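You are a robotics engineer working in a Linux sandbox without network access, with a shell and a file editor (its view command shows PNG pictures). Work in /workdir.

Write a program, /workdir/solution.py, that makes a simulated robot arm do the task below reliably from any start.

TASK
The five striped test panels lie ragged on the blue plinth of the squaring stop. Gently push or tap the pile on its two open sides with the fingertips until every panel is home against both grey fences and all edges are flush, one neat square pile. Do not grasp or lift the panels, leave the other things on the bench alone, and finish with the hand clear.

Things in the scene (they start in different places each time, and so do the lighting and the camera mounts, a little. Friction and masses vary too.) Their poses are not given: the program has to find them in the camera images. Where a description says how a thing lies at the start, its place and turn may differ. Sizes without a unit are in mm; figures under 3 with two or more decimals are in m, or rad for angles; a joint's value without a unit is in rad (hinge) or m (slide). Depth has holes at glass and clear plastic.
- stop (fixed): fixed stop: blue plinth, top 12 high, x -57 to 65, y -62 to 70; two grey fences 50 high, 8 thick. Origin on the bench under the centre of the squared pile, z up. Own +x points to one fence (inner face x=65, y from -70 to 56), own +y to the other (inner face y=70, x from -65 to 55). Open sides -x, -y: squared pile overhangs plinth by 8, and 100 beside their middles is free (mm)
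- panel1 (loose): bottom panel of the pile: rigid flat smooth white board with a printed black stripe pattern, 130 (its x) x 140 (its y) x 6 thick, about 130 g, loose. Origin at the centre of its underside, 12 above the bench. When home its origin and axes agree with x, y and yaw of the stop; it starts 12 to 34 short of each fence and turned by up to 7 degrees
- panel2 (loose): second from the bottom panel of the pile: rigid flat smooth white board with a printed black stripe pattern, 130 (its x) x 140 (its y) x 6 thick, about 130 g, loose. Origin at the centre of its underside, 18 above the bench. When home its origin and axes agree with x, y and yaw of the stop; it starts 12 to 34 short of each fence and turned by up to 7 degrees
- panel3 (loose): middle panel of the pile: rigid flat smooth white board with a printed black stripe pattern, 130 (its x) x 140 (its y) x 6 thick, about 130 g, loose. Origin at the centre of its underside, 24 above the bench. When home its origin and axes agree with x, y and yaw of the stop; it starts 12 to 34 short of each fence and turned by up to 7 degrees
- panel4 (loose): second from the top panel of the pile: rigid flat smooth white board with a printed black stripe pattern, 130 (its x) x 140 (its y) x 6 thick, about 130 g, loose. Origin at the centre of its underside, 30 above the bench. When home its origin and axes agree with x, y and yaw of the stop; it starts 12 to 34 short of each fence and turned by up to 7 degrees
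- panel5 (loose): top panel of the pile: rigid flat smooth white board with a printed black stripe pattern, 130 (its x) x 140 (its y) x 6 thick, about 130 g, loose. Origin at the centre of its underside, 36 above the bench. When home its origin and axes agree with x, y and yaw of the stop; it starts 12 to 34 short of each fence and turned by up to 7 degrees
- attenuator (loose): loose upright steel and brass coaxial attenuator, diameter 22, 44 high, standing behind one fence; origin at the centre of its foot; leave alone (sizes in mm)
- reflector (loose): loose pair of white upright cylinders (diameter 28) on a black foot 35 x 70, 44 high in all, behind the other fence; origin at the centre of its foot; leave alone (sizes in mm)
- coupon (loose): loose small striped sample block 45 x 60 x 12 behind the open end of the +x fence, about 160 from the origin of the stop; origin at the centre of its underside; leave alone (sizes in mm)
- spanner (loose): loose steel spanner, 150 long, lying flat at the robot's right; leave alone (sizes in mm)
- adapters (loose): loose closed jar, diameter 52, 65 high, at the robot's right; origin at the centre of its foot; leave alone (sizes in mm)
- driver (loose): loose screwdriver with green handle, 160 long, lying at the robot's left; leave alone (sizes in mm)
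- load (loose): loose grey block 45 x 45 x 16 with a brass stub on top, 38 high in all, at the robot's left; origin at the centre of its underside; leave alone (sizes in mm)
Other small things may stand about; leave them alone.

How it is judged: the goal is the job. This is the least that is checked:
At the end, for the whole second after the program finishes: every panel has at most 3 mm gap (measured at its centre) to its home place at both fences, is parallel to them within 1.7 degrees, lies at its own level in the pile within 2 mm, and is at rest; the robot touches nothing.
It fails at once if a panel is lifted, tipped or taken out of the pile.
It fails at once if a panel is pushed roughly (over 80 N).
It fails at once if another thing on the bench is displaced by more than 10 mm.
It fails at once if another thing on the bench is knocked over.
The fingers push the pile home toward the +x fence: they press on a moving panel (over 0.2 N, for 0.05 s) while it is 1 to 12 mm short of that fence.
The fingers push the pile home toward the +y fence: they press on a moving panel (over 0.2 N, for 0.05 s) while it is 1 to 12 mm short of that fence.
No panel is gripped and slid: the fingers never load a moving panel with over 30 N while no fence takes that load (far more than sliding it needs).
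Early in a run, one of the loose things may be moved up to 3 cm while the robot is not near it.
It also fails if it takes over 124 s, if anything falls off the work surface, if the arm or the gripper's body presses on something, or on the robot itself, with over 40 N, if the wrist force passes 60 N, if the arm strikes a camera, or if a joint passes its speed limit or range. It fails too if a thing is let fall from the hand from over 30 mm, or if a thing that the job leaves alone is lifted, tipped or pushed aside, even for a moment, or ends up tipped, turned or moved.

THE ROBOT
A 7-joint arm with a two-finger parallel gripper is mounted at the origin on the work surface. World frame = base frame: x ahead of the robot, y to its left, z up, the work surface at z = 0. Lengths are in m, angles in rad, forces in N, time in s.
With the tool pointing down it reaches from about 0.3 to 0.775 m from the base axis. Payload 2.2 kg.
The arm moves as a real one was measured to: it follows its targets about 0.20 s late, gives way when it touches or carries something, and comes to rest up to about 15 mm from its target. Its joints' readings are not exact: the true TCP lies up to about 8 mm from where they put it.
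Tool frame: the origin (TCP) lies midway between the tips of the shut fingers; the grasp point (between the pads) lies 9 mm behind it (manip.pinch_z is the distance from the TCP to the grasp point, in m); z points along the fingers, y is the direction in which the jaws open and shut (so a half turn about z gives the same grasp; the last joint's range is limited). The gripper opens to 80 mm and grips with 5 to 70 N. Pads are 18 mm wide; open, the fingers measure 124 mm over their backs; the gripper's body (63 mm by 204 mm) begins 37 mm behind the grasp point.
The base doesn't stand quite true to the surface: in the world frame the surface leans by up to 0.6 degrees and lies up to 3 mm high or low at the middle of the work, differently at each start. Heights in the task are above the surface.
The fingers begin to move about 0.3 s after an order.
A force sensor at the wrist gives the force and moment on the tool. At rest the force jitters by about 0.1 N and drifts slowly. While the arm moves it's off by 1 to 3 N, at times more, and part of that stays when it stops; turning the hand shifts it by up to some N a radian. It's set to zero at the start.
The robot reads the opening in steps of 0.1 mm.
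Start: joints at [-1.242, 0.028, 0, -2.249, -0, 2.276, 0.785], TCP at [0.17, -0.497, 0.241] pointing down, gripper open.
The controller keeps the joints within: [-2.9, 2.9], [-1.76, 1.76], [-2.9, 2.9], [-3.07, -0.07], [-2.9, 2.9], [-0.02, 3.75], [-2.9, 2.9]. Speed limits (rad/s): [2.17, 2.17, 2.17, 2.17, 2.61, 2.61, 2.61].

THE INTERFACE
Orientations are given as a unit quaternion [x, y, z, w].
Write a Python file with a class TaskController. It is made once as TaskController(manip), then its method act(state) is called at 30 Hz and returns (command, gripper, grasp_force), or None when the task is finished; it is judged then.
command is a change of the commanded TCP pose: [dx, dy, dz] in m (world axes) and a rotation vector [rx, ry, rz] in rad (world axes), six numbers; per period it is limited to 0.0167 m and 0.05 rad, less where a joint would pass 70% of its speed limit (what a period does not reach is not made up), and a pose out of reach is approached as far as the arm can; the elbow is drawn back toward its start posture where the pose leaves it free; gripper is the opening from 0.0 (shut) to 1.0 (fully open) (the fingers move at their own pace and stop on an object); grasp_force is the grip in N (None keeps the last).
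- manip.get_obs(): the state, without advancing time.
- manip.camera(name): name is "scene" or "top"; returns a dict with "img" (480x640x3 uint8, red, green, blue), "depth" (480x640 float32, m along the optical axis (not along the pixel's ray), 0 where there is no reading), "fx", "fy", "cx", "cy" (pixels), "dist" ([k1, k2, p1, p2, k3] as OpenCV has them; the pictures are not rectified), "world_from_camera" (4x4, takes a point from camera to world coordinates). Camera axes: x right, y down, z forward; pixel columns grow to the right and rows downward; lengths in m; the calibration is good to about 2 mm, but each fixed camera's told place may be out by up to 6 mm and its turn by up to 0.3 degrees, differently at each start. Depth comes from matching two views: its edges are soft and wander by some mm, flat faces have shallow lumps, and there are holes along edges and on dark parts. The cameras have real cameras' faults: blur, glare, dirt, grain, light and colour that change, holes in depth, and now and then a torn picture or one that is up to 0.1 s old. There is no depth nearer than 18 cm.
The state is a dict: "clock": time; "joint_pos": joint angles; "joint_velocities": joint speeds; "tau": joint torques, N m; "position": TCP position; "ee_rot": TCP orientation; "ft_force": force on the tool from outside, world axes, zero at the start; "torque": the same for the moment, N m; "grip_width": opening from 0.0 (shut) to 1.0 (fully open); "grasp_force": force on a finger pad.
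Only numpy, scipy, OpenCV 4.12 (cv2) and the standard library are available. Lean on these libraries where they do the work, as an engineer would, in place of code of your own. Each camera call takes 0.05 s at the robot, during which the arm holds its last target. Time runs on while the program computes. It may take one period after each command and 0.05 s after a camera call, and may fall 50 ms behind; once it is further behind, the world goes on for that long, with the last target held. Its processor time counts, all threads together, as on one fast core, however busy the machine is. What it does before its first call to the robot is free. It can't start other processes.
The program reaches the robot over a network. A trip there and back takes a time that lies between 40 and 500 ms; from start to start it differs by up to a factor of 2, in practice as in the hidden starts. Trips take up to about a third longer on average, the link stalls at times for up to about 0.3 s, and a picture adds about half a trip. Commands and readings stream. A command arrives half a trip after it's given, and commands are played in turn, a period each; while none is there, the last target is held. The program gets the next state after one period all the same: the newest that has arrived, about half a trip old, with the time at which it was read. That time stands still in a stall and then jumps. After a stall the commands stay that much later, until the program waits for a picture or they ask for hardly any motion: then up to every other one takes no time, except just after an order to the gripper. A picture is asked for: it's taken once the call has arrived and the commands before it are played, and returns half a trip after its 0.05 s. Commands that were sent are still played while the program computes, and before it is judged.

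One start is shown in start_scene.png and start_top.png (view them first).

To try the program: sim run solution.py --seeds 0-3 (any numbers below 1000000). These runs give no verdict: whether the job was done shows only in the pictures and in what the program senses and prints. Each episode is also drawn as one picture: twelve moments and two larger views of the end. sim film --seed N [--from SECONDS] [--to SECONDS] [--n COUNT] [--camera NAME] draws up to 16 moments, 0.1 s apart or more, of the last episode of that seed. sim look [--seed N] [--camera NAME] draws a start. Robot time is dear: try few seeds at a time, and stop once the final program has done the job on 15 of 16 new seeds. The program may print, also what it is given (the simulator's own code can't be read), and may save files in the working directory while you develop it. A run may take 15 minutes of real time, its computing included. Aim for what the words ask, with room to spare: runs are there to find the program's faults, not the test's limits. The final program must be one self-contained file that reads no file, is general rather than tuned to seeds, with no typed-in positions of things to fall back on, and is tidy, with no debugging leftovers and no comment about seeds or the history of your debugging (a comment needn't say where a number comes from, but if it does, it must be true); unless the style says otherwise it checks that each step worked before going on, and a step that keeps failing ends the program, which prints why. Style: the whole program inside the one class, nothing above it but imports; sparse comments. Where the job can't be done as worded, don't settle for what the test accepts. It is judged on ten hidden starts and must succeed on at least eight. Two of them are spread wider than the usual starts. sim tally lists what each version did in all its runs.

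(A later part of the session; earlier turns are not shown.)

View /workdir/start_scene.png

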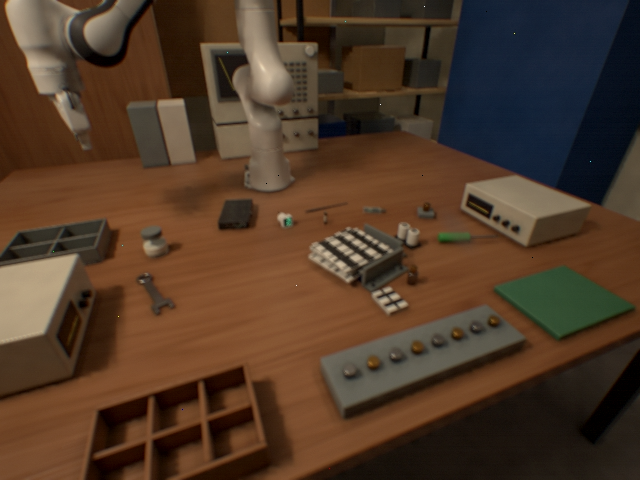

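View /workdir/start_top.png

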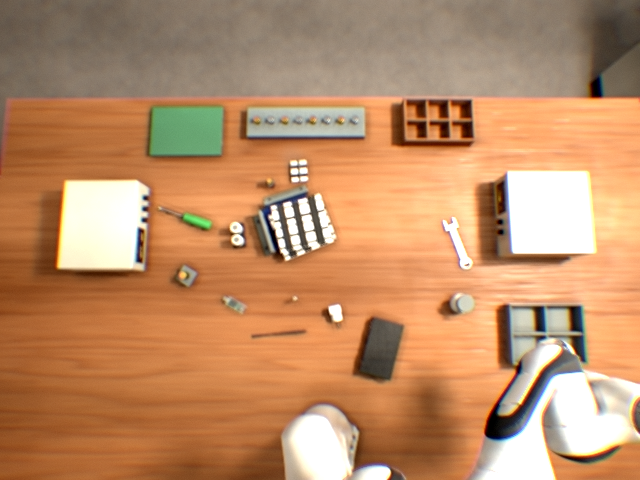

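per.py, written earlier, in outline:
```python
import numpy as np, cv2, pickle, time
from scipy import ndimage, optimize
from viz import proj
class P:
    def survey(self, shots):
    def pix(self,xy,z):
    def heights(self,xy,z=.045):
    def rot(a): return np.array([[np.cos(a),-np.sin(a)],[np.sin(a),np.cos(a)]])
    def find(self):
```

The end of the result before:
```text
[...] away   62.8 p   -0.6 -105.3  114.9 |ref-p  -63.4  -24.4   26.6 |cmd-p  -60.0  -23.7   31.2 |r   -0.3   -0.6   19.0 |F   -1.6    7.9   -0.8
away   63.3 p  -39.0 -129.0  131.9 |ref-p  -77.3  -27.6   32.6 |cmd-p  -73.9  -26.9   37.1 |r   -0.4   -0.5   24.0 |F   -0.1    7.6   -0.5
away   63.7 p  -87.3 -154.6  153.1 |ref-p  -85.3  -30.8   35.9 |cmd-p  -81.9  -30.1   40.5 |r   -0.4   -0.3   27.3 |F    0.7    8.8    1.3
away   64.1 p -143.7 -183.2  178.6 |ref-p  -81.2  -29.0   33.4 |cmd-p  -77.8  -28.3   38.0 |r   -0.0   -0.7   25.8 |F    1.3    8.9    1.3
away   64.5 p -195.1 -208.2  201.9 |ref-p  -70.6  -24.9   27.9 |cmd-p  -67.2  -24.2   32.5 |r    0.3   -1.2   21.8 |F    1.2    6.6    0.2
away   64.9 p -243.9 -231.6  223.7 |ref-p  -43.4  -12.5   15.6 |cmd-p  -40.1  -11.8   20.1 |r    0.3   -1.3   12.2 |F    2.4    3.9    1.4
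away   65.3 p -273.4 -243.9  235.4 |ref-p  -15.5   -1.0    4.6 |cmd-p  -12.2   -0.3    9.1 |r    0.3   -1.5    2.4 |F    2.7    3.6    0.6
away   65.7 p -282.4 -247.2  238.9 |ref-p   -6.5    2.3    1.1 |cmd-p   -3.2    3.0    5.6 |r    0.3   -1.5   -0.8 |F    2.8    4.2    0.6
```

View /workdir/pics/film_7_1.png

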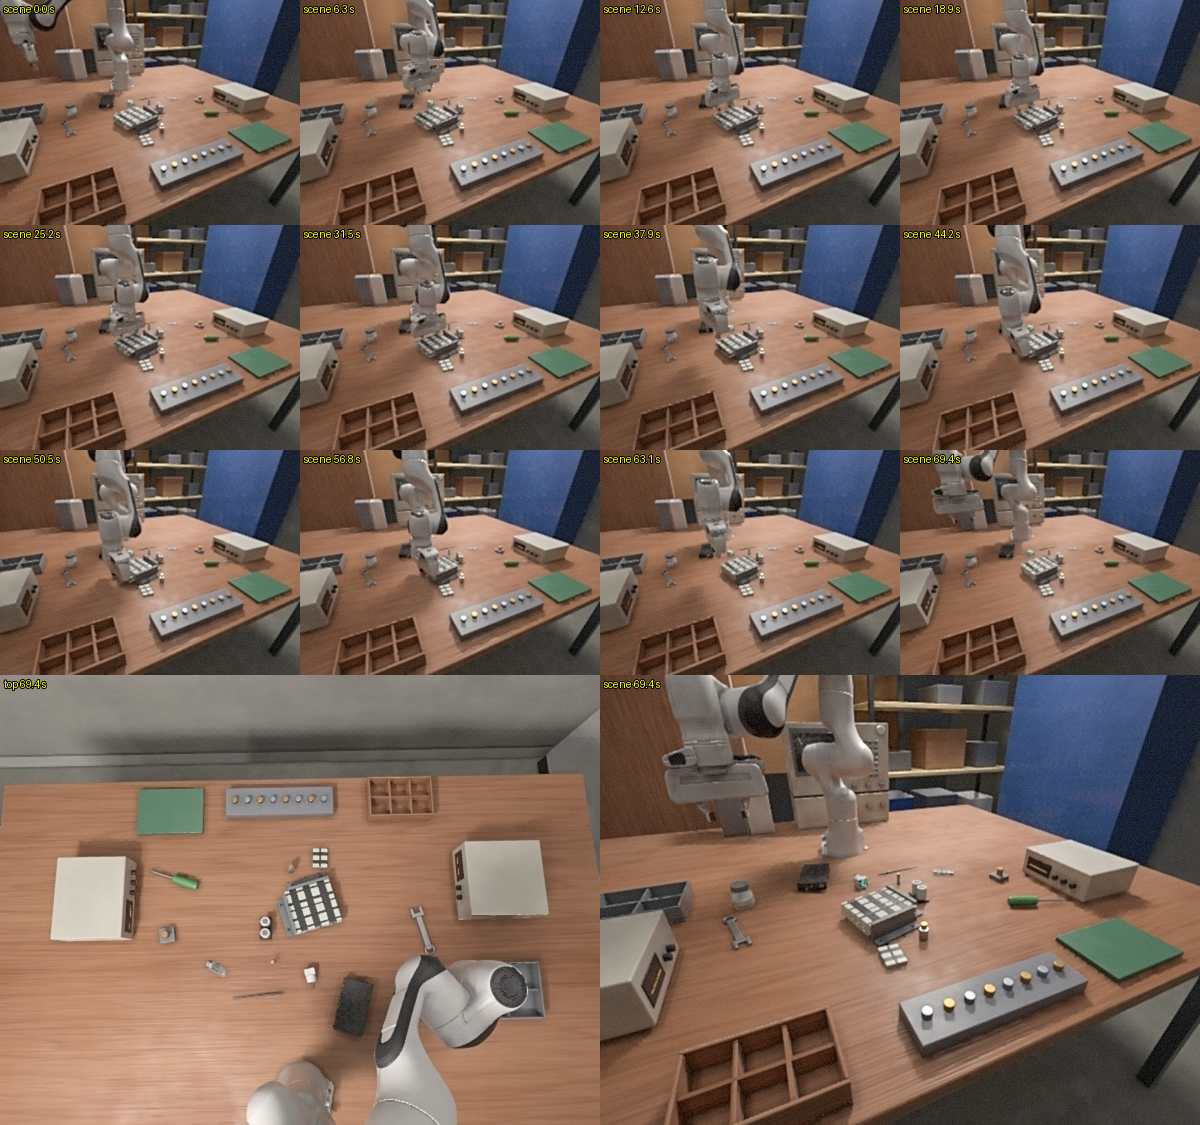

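```bash
cd /workdir; cat > endv.py <<'E'
from per import *
d=pickle.load(open('data/end.pkl','rb')); pose=np.array([0.51309861,-0.03689716,0.27002366]); p=P(); p.survey(d[:3])
r=np.arange(-.14,.12,.0004); loc=np.stack(np.meshgrid(r,r[::-1]),-1); xy=loc@p.rot(pose[2]).T+pose[:2]
uv=p.pix(xy,.042).astype(np.float32)
im=cv2.remap(np.mean([x['img'] for x in d[:3]],0).astype(np.uint8)[...,::-1],uv[...,0],uv[...,1],cv2.INTER_CUBIC)
h=cv2.applyColorMap(np.clip(p.heights(xy,.042)/.06*255,0,255).astype(np.uint8),cv2.COLORMAP_TURBO)
f=lambda x,y:(int((x+140)*2.5),int((120-y)*2.5))
for I in im,h:
  for a in [(65,-70,73,56),(-65,70,55,78),(-65,-70,65,70)]: cv2.rectangle(I,f(*a[:2]),f(*a[2:]),(0,255,0),1)
u,v=proj(d[3],[*pose[:2],.02])[0].astype(int)
cv2.imwrite('v0.png',np.hstack([im,h,cv2.resize(d[3]['img'][v-65:v+65,u-65:u+65,::-1],im.shape[:2],interpolation=cv2.INTER_CUBIC)]))
E
python3 endv.py
```

View /workdir/v0.png

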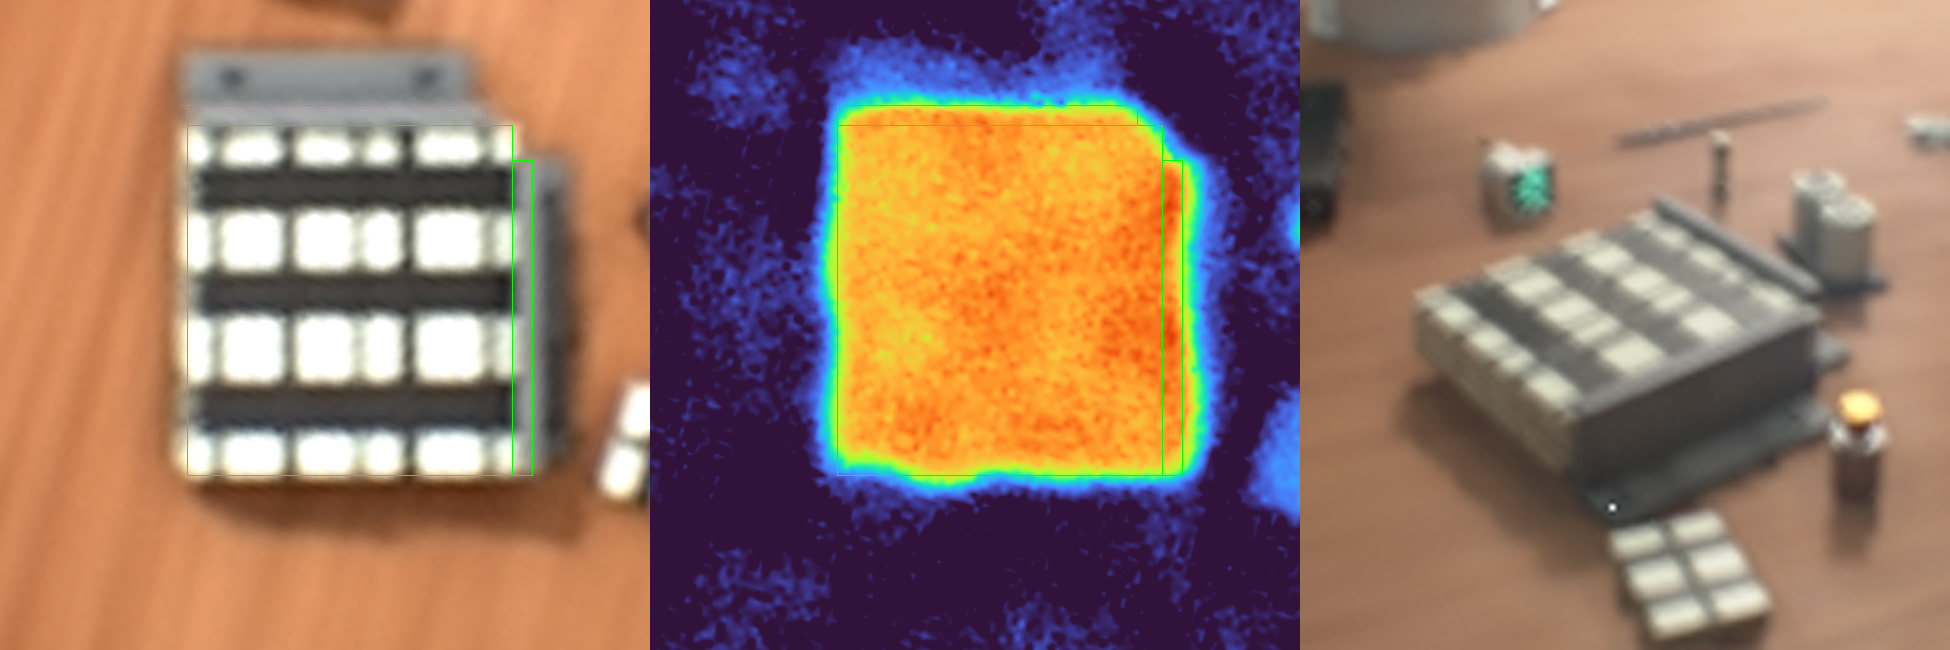

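```bash
cd /workdir; cat > kin.py <<'E'
import numpy as np,pickle
from scipy.spatial.transform import Rotation as Rot
def fk(q):
    a=[0,0,0,.0825,-.0825,0,.088]; d=[.333,0,.316,0,.384,0,0]; al=np.pi/2*np.array([0,-1,1,1,-1,1,1])
    T=np.eye(4); Z=[];O=[]
    for i in range(7):
        c,s,ca,sa=np.cos(q[i]),np.sin(q[i]),np.cos(al[i]),np.sin(al[i])
        T=T@np.array([[c,-s,0,a[i]],[s*ca,c*ca,-sa,-sa*d[i]],[s*sa,c*sa,ca,ca*d[i]],[0,0,0,1]]); Z.append(T[:3,2]);O.append(T[:3,3])
    p=T[:3,3]+T[:3,2]*(.107+.1122)
    return p,np.r_[np.cross(Z,p-np.array(O)).T,np.array(Z).T]
if __name__=='__main__':
    L=pickle.load(open('data/log.pkl','rb'))
    print(fk(L[0][9])[0],L[0][2])
    f=lambda v,k=1:' '.join('%5.1f'%x for x in np.array(v)*k)
    for i in range(130,len(L)-130,12):
        l=L[i]; p,J=fk(l[9]); k=i-9
        e=np.r_[L[k][4]-l[2],L[k][6]-l[5]]
        Jr=np.delete(J,2,1)
        print('%-6s%5.1f'%l[:2],'dq',f(L[i+3][9]-L[i-3][9],5000),'| e',f(np.linalg.solve(Jr,e),1e3),'|q3 %.3f'%l[9][2])
E
python3 kin.py
```

```bash
cd /workdir; cat > obs.py <<'E'
from per import *
tiles=[]
for s in range(6):
    d=pickle.load(open(f'data/s{s}.pkl','rb'))['top']; p=P(); p.survey(d); pose=p.find()[0]
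    r=np.arange(-.3,.15,.001); loc=np.stack(np.meshgrid(r,r[::-1]),-1); xy=loc@p.rot(pose[2]).T+pose[:2]
    uv=p.pix(xy,.01).astype(np.float32)
    im=cv2.remap(np.mean([x['img'] for x in d],0).astype(np.uint8)[...,::-1],uv[...,0],uv[...,1],cv2.INTER_CUBIC)
    h=cv2.applyColorMap(np.clip(p.heights(xy,.01)/.04*255,0,255).astype(np.uint8),cv2.COLORMAP_TURBO)
    f=lambda x,y:(int((x+300)),int((150-y)))
    for I in im,h:
        for a in [(-165,-50,-65,50),(-50,-170,50,-70),(-65,-70,65,70)]: cv2.rectangle(I,f(*a[:2]),f(*a[2:]),(0,255,0),1)
    tiles.append(np.hstack([im,h]))
cv2.imwrite('v0.png',np.vstack([np.hstack(tiles[i:i+2]) for i in (0,2,4)]))
E
python3 obs.py
```

View /workdir/v0.png

```text
[ 0.16948646 -0.49676249  0.2403729 ] [ 0.16948646 -0.49676249  0.2403729 ]
trim    6.0 dq  72.2   1.6 -74.2   0.8  -7.8   1.7   0.0 | e  -5.3  17.5  12.7 -21.2  14.9  -8.0 |q3 0.231
trim    6.4 dq  61.0  13.0 -65.2   9.2 -18.1  10.8  -0.9 | e  -5.7  19.8  14.3 -22.1  16.2  -9.9 |q3 0.200
trim    6.8 dq  54.7  13.0 -58.6   9.3 -14.1   9.5  -5.2 | e  -5.4  18.6  13.6 -20.9  15.4  -9.9 |q3 0.174
down    7.2 dq  53.5   9.4 -56.2   6.7  -9.7   6.3  -4.1 | e  -5.1  17.3  12.8 -20.1  14.7  -9.4 |q3 0.154
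down    7.6 dq  51.9  29.1 -55.2   1.4 -15.6  38.2  -0.5 | e  -6.5  46.1  11.5 -27.7  43.3  -1.5 |q3 0.134
down    8.1 dq  33.4 243.4 -60.1   0.0 -70.9 244.1   0.0 | e -10.0 104.2  19.3 -52.6  88.6  31.0 |q3 0.113
down    8.4 dq  76.5 343.3 -98.1  60.5 -78.4 273.0  46.5 | e -11.4  99.0  33.1 -75.8  71.6  66.2 |q3 0.079
down    8.8 dq  34.7 109.3 -33.0  45.0  -0.2  54.7   0.4 | e  -7.9  21.4  15.7 -60.2  16.9  56.3 |q3 0.051
trim    9.2 dq  16.5  -0.0 -14.2   1.9  -0.0   0.0   0.0 | e  -6.2  12.5   9.2 -49.4  13.8  48.4 |q3 0.045
trim    9.6 dq  21.7  -0.0 -19.5   0.0  -0.0   0.9   3.7 | e  -4.3  12.3   8.1 -44.7  15.4  53.5 |q3 0.039
trim   10.0 dq  23.6  -0.0 -17.6   0.0  -0.0   2.2  22.6 | e  -2.5  12.0   6.6 -34.7  16.8  50.4 |q3 0.031
trim   10.4 dq  16.8   0.0 -12.2  -0.0   0.0   1.9  20.5 | e  -0.9  11.7   5.0 -23.5  17.9  42.7 |q3 0.025
touch  10.8 dq   7.1   0.3  -5.0  -0.0   0.0   1.3  11.3 | e   0.6  11.5   3.4 -13.2  19.0  35.2 |q3 0.021
touch  11.2 dq   4.6  19.7  -1.5  -0.0  14.0  20.4   0.1 | e   0.6  19.6   4.4 -10.6  25.6  33.1 |q3 0.020
touch  11.6 dq   1.8  23.7  -0.0  -0.0  11.8  23.4   0.0 | e  -0.0  19.2   5.8 -12.8  24.0  32.4 |q3 0.020
touch  12.0 dq   1.7  24.7   0.0  -0.0   8.6  24.6   0.0 | e  -1.0  21.0   8.2 -16.8  23.4  32.8 |q3 0.020
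touch  12.4 dq   2.9  27.5  -1.5   0.1   5.6  27.4   0.0 | e  -2.7  23.1  11.8 -23.0  21.9  34.9 |q3 0.020
touch  12.8 dq   4.2  29.1  -3.6  10.5   2.3  18.8  -0.0 | e  -4.1  24.3  14.3 -28.4  20.5  36.5 |q3 0.019
touch  13.2 dq   3.4  23.3  -3.2   9.8   0.7  13.2  -0.0 | e  -5.4  25.3  14.9 -33.1  20.8  37.9 |q3 0.017
touch  13.6 dq   5.6  39.5  -5.3  15.9   0.5  23.3  -0.0 | e  -6.7  24.8  14.5 -37.6  20.9  39.2 |q3 0.016
touch  14.0 dq   3.8  29.9  -3.7  10.7   0.2  19.0   0.0 | e  -8.1  24.1  13.9 -42.7  20.8  41.1 |q3 0.014
hold   14.4 dq   4.9  15.5  -3.6   4.9   4.2  12.2   0.0 | e  -9.8  25.0  14.0 -49.1  21.4  44.0 |q3 0.013
hold   14.8 dq   2.9   0.3  -2.1  -0.0   1.4   0.6  -0.0 | e -10.5  32.7  16.2 -50.1  26.8  42.5 |q3 0.011
hold   15.2 dq   2.0   0.2  -1.0  -0.0   3.6   0.6  -0.0 | e -10.2  32.6  16.2 -48.7  26.6  40.4 |q3 0.011
up     15.6 dq   1.6   0.1  -0.8  -0.0   3.0   0.5  -0.0 | e -10.2  32.5  16.2 -48.2  26.5  39.2 |q3 0.010
up     16.0 dq   0.4  -1.1  -0.0   0.0   2.0   0.0   0.0 | e  -6.3 -13.0   2.7 -31.1  -5.6  25.5 |q3 0.010
up     16.4 dq   0.0 -19.1  -0.0   0.0   0.0  -0.0   0.0 | e  -5.4 -18.1  -1.9 -27.2 -13.5  22.3 |q3 0.010
trim   16.8 dq   0.8  -0.0   0.0   0.0   1.8   0.0  -0.0 | e  -5.5 -16.8  -1.9 -27.4 -13.5  22.3 |q3 0.010
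trim   17.2 dq  -0.0  -6.6  -0.0   0.0   0.0  -0.0  -0.0 | e  -5.4 -25.5  -6.0 -24.7 -22.2  16.8 |q3 0.010
trim   17.6 dq   0.0 -18.6   0.0   0.0  -0.0 -23.8   0.0 | e  -5.0 -30.6 -10.4 -20.7 -29.3  10.2 |q3 0.010
trim   18.0 dq   0.0 -14.0  -0.0   0.0  -0.0 -23.7  -0.0 | e  -4.4 -32.2 -14.7 -16.0 -27.5   3.0 |q3 0.010
trim   18.4 dq  -0.0 -11.9   0.0  -5.7   0.0 -15.0  -5.9 | e  -4.1 -32.8 -18.3 -12.5 -23.8  -2.0 |q3 0.010
push   18.8 dq   0.0  -7.9   0.0  -7.5   0.0  -4.2  -5.2 | e  -4.0 -31.8 -18.2 -10.0 -21.8  -4.2 |q3 0.010
push   19.2 dq   7.8  -5.5  -0.0   0.0   0.0  -6.8   0.0 | e   1.5 -25.9  -6.9  -5.9 -26.8  -2.5 |q3 0.010
push   19.6 dq  11.6  -4.4  -0.0   0.0  -0.0  -4.3  -0.0 | e   2.8 -19.5   3.8  -1.5 -31.0  -1.8 |q3 0.010
push   20.0 dq   9.6   0.0   0.0  21.9   4.7 -19.2  -0.0 | e   3.3 -13.2  11.4   2.1 -32.8  -0.5 |q3 0.010
push   20.4 dq   7.2   0.0   0.0  21.4   6.3 -19.0  -0.0 | e   3.7  -6.3  14.8   2.9 -30.6   1.9 |q3 0.010
push   20.9 dq   7.5  -0.0  -0.0  19.7   6.6 -17.8  -0.0 | e   4.4   2.0  18.6   2.6 -27.5   5.8 |q3 0.010
push   21.2 dq  10.4   0.4  -0.0  23.1   8.2 -20.6  -0.0 | e   5.2  11.7  23.5   1.6 -24.2  10.7 |q3 0.010
push   21.6 dq  10.0  24.2  -0.0  30.5   7.3  -8.9  -0.0 | e   5.8  18.3  27.1  -0.0 -22.3  16.7 |q3 0.010
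push   22.0 dq  10.8  30.8   0.0  35.5   7.6  -8.2   0.0 | e   6.0  17.9  27.0  -2.3 -22.5  23.6 |q3 0.010
push   22.4 dq  11.0  24.5  -0.0  32.5   6.3 -10.2   4.0 | e   6.4  16.4  26.8  -5.3 -23.5  31.7 |q3 0.010
push   22.8 dq  11.8  16.7   0.0  27.4   2.2 -11.7  18.0 | e   6.5  15.3  27.1  -7.5 -24.6  35.8 |q3 0.010
push   23.2 dq  16.6  18.9   0.0  37.8   1.9 -19.4  26.6 | e   5.1  13.6  25.6  -9.4 -24.5  35.7 |q3 0.010
push   23.6 dq  10.8  12.1  -0.0  27.6   0.8 -18.3  19.2 | e   4.5  13.4  25.9 -10.9 -24.9  35.7 |q3 0.010
push   24.1 dq   9.6  12.6  -0.2  29.3  -0.0 -17.8  14.6 | e   5.7  14.6  27.9 -12.0 -23.9  34.8 |q3 0.010
push   24.4 dq   8.4   4.1  -2.5  13.4   0.0 -16.5   4.4 | e   6.3  16.0  30.2 -11.3 -22.2  34.4 |q3 0.009
push   24.9 dq  10.7  11.1  -1.5  25.6   0.0 -15.5  12.1 | e   6.6  17.6  33.0 -10.9 -21.1  33.5 |q3 0.009
push   25.2 dq   8.3  12.8  -0.1  27.0   0.0 -11.8   7.9 | e   7.4  18.5  35.0 -11.0 -20.9  33.5 |q3 0.009
push   25.6 dq   7.7  11.9   0.0  25.2   0.0 -10.7   6.9 | e   7.9  18.9  35.9 -10.9 -20.1  32.9 |q3 0.009
push   26.0 dq  10.1  15.5   0.0  32.5  -0.0 -13.7   8.2 | e   7.9  18.5  35.6 -11.0 -19.8  32.7 |q3 0.009
push   26.4 dq   7.2  10.8   0.0  22.8   0.0 -10.3   6.1 | e   8.0  18.3  35.8 -11.0 -20.0  32.7 |q3 0.009
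push   26.8 dq   8.7  12.3  -0.3  26.7   0.0 -14.2   8.0 | e   8.7  19.0  37.8 -10.8 -20.9  32.8 |q3 0.009
push   27.2 dq   5.9   0.3  -4.8   8.4  -0.0 -19.5   1.9 | e  11.5  22.2  43.6  -8.3 -19.6  32.5 |q3 0.008
push   27.6 dq   6.3   0.7  -4.7   7.9  -0.0 -18.4   3.4 | e  15.4  26.9  50.9  -3.1 -15.8  30.7 |q3 0.006
hold   28.0 dq   5.2   8.0  -0.3  16.8  -0.0  -7.7  12.7 | e  18.2  30.3  56.0   0.8 -12.0  27.1 |q3 0.004
hold   28.4 dq   2.8   0.1  -2.3   2.4  -0.0  -5.7   0.7 | e  19.9  32.1  58.0   3.7  -8.1  25.3 |q3 0.004
hold   28.8 dq   0.0  -0.0  -0.0   0.0  -0.0  -0.0   0.0 | e  19.9  32.1  57.8   4.3  -7.4  24.7 |q3 0.003
hold   29.2 dq   0.1   0.0  -0.1   0.0  -0.0  -0.0  -0.0 | e  19.9  32.1  57.7   4.4  -7.4  24.7 |q3 0.003
back   29.6 dq   0.0  -0.0  -0.0  -0.0  -0.0  -0.0  -0.0 | e  19.9  32.1  57.8   4.4  -7.4  24.7 |q3 0.003
back   30.0 dq   0.0   0.1  -0.2  -0.0  -0.0  -0.0  -0.0 | e  15.6  25.7  43.8   3.8   0.2  20.9 |q3 0.003
back   30.4 dq  -0.0   0.0  -0.6  -1.5   0.0   0.0   0.0 | e   2.2   5.9   0.5   2.1  24.0   9.1 |q3 0.003
back   30.8 dq  -0.3   0.0  -6.5 -51.9  -0.0  63.1   0.0 | e  -9.5 -11.6 -32.4   0.9  34.7  -1.7 |q3 0.003
back   31.2 dq  -6.9   0.0  -0.1 -17.0   0.0  16.6  -0.0 | e  -5.8 -14.1 -18.6   4.9  18.8  -6.9 |q3 0.001
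up     31.6 dq   0.0  -0.0  -0.0   0.0   0.0   0.2   0.0 | e  -5.5 -14.1 -17.8   4.9  17.7  -6.9 |q3 0.001
up     32.0 dq  -0.0 -33.0   0.0  -4.1  -0.0   0.0  -0.0 | e  -4.8 -81.8 -37.4   8.4 -30.9  -9.7 |q3 0.001
up     32.4 dq  -0.0 -418.4  -0.0 -51.8   0.0 -358.0   0.0 | e  -3.6 -155.7 -55.8  13.7 -102.9 -14.0 |q3 0.001
go     32.8 dq  -0.0 -276.9   0.0 -56.9   0.0 -205.3  -0.0 | e  -4.8 -57.5 -27.3  13.0 -36.8 -114.6 |q3 0.001
go     33.2 dq -36.5   0.0  -0.0   1.4  -0.0  -0.2 -360.4 | e -19.5   3.2  21.0  16.3 -24.8 -352.8 |q3 0.001
go     33.6 dq -91.3  70.0   5.8 147.3   0.0 -62.4 -750.4 | e -23.3  47.6  71.1  22.1 -35.8 -502.3 |q3 0.001
go     34.0 dq -135.4 141.1  58.5 210.9   0.0 -71.4 -854.0 | e -22.1  58.1  84.8  14.9 -40.9 -528.9 |q3 0.017
go     34.4 dq -162.7 170.8  82.2 265.7 -28.2 -99.3 -975.1 | e -22.1  61.8  94.1  -3.7 -47.6 -489.6 |q3 0.046
go     34.8 dq -108.4 129.5  56.7 201.6 -43.8 -78.0 -677.4 | e -14.1  49.7  78.4  -9.7 -42.8 -319.4 |q3 0.077
go     35.2 dq -53.9 104.9  21.8 160.9 -20.5 -61.9 -495.2 | e  -6.2  29.6  49.5 -12.1 -32.1 -101.1 |q3 0.094
go     35.6 dq   0.0  13.7   0.0  17.2   0.0  -5.5 -46.7 | e  -2.3  11.1  22.7 -12.8 -22.3 -16.7 |q3 0.095
go     36.0 dq   0.0  -0.0  -0.4   0.1   0.0   0.0  -7.2 | e  -2.3  10.2  21.4 -12.9 -21.8  -9.5 |q3 0.095
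trim   36.4 dq  20.8   0.0 -24.4   1.1   0.0  -1.4  -8.7 | e  -0.3  11.3  24.3 -11.2 -24.6  -9.9 |q3 0.091
trim   36.8 dq  25.5   9.2 -22.6  26.0  -0.0 -27.0 -22.4 | e   0.2  14.8  30.2  -7.7 -29.1 -14.8 |q3 0.081
trim   37.2 dq  21.2  12.1 -18.6  26.1   0.0 -23.9 -19.8 | e   0.2  14.5  29.0  -2.8 -27.6 -16.0 |q3 0.072
down   37.6 dq  16.4   8.5 -15.0  16.7   0.0 -14.3 -12.4 | e   0.2  13.2  26.6   2.9 -25.5 -17.2 |q3 0.065
down   38.0 dq  13.9   7.8 -13.6   6.7  -0.0  -3.2  -5.5 | e  -0.2  23.0  23.3   6.0 -11.1 -16.2 |q3 0.059
down   38.5 dq  21.8 163.0 -23.2  15.5  -0.0  91.9  -0.1 | e  -1.4  64.7  23.5   0.6  49.7 -11.1 |q3 0.051
down   38.8 dq  14.7 195.6 -17.9  35.6   0.0 154.6  -0.2 | e  -1.5  67.0  31.0  -3.4  49.4  -8.1 |q3 0.043
down   39.2 dq  24.1 291.3 -27.9  93.9   0.0 190.8  -2.3 | e  -0.5  20.0  20.1   0.7  15.1 -10.5 |q3 0.037
trim   39.6 dq   6.8  -0.0  -6.4   3.9   3.8  -0.0  -3.3 | e  -0.4  11.2  12.5   3.0  11.8 -11.6 |q3 0.035
trim   40.0 dq  10.0   0.0  -9.2   0.0  10.5  -0.0  -7.2 | e  -0.4  11.6  10.5   5.1  19.1 -12.3 |q3 0.032
trim   40.4 dq   3.1   1.6  -2.2   0.0  12.2  22.5  -5.3 | e  -0.4  12.3   7.1   6.4  27.6 -12.6 |q3 0.030
trim   40.8 dq   1.6   7.9  -1.0  -0.0  11.6  29.8  -4.8 | e  -0.5  11.2   3.9   6.1  29.6 -12.3 |q3 0.030
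touch  41.2 dq   1.7   6.5  -1.3   0.0   8.7  22.3  -3.8 | e  -0.6   8.8   0.8   4.4  27.3 -11.6 |q3 0.029
touch  41.6 dq   3.4   8.3  -3.0  -0.0   8.5  21.6  -4.0 | e  -0.8  11.7  -0.8   2.2  28.8 -10.5 |q3 0.029
touch  42.0 dq   2.4  13.9  -2.4   0.0   2.3  15.2  -1.3 | e  -0.9  12.4  -1.8   0.7  28.5  -9.7 |q3 0.028
touch  42.4 dq   4.4  20.6  -4.5   0.0   2.2  19.2  -1.6 | e  -0.9  11.6  -2.2  -0.1  27.2  -9.1 |q3 0.026
touch  42.8 dq   3.6  17.1  -3.7  -0.0   1.0  14.4  -0.9 | e  -1.0  11.8  -1.7  -0.6  26.8  -8.8 |q3 0.025
touch  43.2 dq   3.3  17.7  -3.4   0.0   0.7  15.0  -0.7 | e  -1.0  13.4  -0.4  -1.0  27.1  -8.5 |q3 0.024
touch  43.6 dq   2.2  15.1  -2.3   0.0   0.6  13.6  -0.6 | e  -1.0  13.9   2.0  -0.9  25.8  -8.4 |q3 0.022
touch  44.0 dq   2.0  17.1  -2.1   0.0   0.8  16.2  -0.6 | e  -0.9  16.2   5.3  -1.2  25.1  -8.1 |q3 0.022
touch  44.4 dq   1.3  13.7  -1.4   0.0   0.6  13.5  -0.4 | e  -0.9  18.5   9.5  -1.5  23.5  -7.9 |q3 0.021
touch  44.9 dq   0.2  -0.0  -0.3   0.0   1.6   0.3  -4.4 | e  -0.9  22.9  14.8  -2.1  22.5  -6.6 |q3 0.020
touch  45.2 dq   0.5   0.3  -0.5   0.0   1.1   0.6  -2.6 | e  -0.9  32.2  20.7  -3.1  26.0  -5.2 |q3 0.020
hold   45.6 dq   0.6   0.3  -0.6   0.0   1.1   0.5  -2.0 | e  -0.9  41.6  26.7  -4.3  29.3  -3.3 |q3 0.020
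hold   46.0 dq   0.7   0.1  -0.6   0.0   1.2   0.2  -1.5 | e  -0.9  42.3  27.2  -4.4  29.5  -2.8 |q3 0.020
up     46.4 dq   0.4  -0.0  -0.3   0.0   0.5   0.0  -0.4 | e  -0.9  42.3  27.2  -4.4  29.5  -2.7 |q3 0.019
up     46.8 dq   0.2   0.0  -0.1   0.0   0.3   0.0  -0.3 | e  -0.8  32.4  23.8  -3.7  23.1  -3.2 |q3 0.019
up     47.2 dq   1.8  -0.4  -1.7   7.0   0.1   0.0   0.0 | e  -0.3  -9.2   8.6  -0.2  -4.1  -5.4 |q3 0.019
up     47.6 dq   0.4  -0.0  -0.3   1.0   0.1   0.0  -0.0 | e  -0.2  -9.4  -0.1   0.4  -4.4  -6.1 |q3 0.018
trim   48.0 dq   0.2   0.0  -0.2   0.0   0.2   0.0  -0.0 | e  -0.2 -10.6  -0.6   0.6  -5.6  -6.1 |q3 0.018
trim   48.5 dq   0.9  -4.3  -0.8  -0.0   0.8   0.0   0.0 | e  -0.0 -17.5  -3.7   1.1 -13.1  -5.7 |q3 0.018
trim   48.8 dq   1.0  -9.4  -0.7  -0.0   0.9  -0.0   0.0 | e   0.1 -21.2  -6.7   1.6 -20.7  -5.5 |q3 0.018
trim   49.2 dq   0.7  -9.8  -0.5  -0.0   0.7 -17.6  -0.0 | e   0.2 -23.7  -9.7   2.0 -25.9  -5.2 |q3 0.018
trim   49.6 dq   0.5  -8.2  -0.3   0.0   0.7 -20.7   0.0 | e   0.2 -24.5 -12.6   2.3 -24.6  -4.9 |q3 0.017
push   50.0 dq   0.2  -3.9  -0.0   0.0   0.6 -12.0   0.0 | e   0.9 -25.7 -16.6   2.3 -20.7  -3.7 |q3 0.017
push   50.4 dq  13.9  -3.5  -0.0  -5.5   4.1  -4.0   0.0 | e   3.6 -30.2 -26.4   1.9 -14.7   1.5 |q3 0.017
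push   50.8 dq  10.4 -12.8   0.0 -21.3   3.2   0.0  -0.0 | e   3.5 -32.2 -30.4   0.6 -10.4   7.3 |q3 0.017
push   51.2 dq  12.8 -16.9   0.0 -27.3   5.1   0.0   0.0 | e   3.8 -31.6 -31.2  -1.4  -4.9  14.9 |q3 0.017
push   51.6 dq  15.0 -15.2  -2.2 -24.2   5.2  -0.0  -0.0 | e   4.3 -30.3 -31.7  -4.2   2.1  24.5 |q3 0.017
push   52.0 dq  11.0  -8.0  -6.3 -15.2   0.0   0.0   6.9 | e   8.4 -31.3 -35.9  -2.7  10.7  33.8 |q3 0.015
push   52.4 dq  19.5 -10.3  -3.9 -20.2   0.0   2.8  28.1 | e  11.0 -30.9 -37.4  -0.8  20.1  35.9 |q3 0.013
push   52.8 dq  17.6  -9.6  -4.3 -22.5  -0.0  25.5  28.0 | e  12.3 -29.9 -37.0   1.1  24.9  35.5 |q3 0.011
push   53.2 dq  14.9  -8.2  -0.2 -19.1  -0.0  22.9  21.8 | e  14.4 -29.2 -36.6   3.0  24.5  33.7 |q3 0.010
push   53.6 dq  11.6  -7.5  -0.0 -17.0  -0.0  17.4  13.2 | e  15.7 -28.3 -35.7   4.2  23.8  34.1 |q3 0.010
push   54.0 dq   6.3  -4.0  -1.8 -10.2   0.0  15.2   6.2 | e  18.4 -28.0 -35.6   6.5  21.5  34.9 |q3 0.009
push   54.4 dq  14.6  -7.1  -0.0 -15.1  -0.0   9.1  14.8 | e  20.7 -27.7 -35.7   8.3  20.3  35.8 |q3 0.009
push   54.8 dq   7.3  -5.6  -0.3 -11.5   0.0   5.3   6.9 | e  22.3 -27.0 -35.1  10.4  19.9  35.9 |q3 0.008
push   55.2 dq  17.0  -9.3   0.0 -18.6  -0.0   4.7  17.3 | e  25.0 -26.6 -35.2  12.5  20.6  36.8 |q3 0.008
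push   55.6 dq   9.6  -5.8   0.0 -12.1  -0.0   5.8  10.2 | e  26.2 -25.4 -33.8  14.7  20.8  36.5 |q3 0.008
push   56.0 dq  15.7  -7.4  -0.1 -15.1  -0.0   6.6  15.1 | e  27.8 -24.7 -33.3  16.8  21.7  36.3 |q3 0.008
push   56.4 dq   5.8  -2.0  -4.5  -5.8  -0.0  11.6  -0.0 | e  33.1 -25.5 -35.6  19.8  21.0  39.6 |q3 0.008
push   56.8 dq   7.9  -1.7  -6.4  -5.1  -0.0  10.3   0.0 | e  39.6 -26.8 -38.4  25.2  19.4  42.7 |q3 0.005
push   57.2 dq   6.3  -1.1  -5.1  -3.2   0.0   6.2  -0.0 | e  46.2 -28.0 -41.0  31.5  17.1  45.1 |q3 0.003
hold   57.6 dq   4.5  -0.5  -3.5  -1.6   0.0   3.0   0.0 | e  52.7 -29.2 -43.8  38.2  15.2  47.2 |q3 0.001
hold   58.0 dq   1.8  -0.1  -1.5  -0.2   0.0   0.5  -0.0 | e  54.8 -29.7 -44.6  41.3  14.2  47.3 |q3 0.000
hold   58.4 dq   0.3  -0.0  -0.3  -0.0   0.0   0.1   0.0 | e  54.8 -29.6 -44.5  41.7  14.0  47.0 |q3 -0.000
hold   58.8 dq   0.3  -0.0  -0.3  -0.0   0.0   0.0   0.0 | e  54.8 -29.6 -44.5  41.9  14.0  46.9 |q3 -0.000
back   59.1 dq   0.2  -0.0  -0.2  -0.0   0.0   0.0  -0.0 | e  54.8 -29.6 -44.5  42.0  14.0  46.9 |q3 -0.000
back   59.6 dq   0.0  -0.0  -0.7  -0.0  -0.0   0.0   0.0 | e  44.1 -23.9 -32.7  42.6   8.0  35.5 |q3 -0.000
back   60.0 dq  -0.1  -0.1  -1.8   0.9  13.5  -0.0  -0.0 | e  20.3 -10.9  -5.9  43.3  -5.7   9.6 |q3 -0.001
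back   60.4 dq  -2.2   0.0  -0.0   4.1  20.3   0.0  -0.0 | e   2.9  -0.8  13.8  35.4 -16.2  -9.9 |q3 -0.001
back   60.8 dq  -3.4  -0.0  -0.0   5.8   1.1   0.0   0.0 | e   1.9   0.1  11.8  29.8 -17.2 -11.1 |q3 -0.001
up     61.2 dq   0.0   0.0   0.4   0.0   0.0   0.0  -0.0 | e   2.3   0.1  11.6  29.7 -17.2 -11.0 |q3 -0.001
up     61.6 dq  -0.4 -83.3   0.0  13.3  -0.0 -97.0  -0.0 | e   2.2 -73.2 -14.7  29.3 -65.6 -10.8 |q3 -0.001
```

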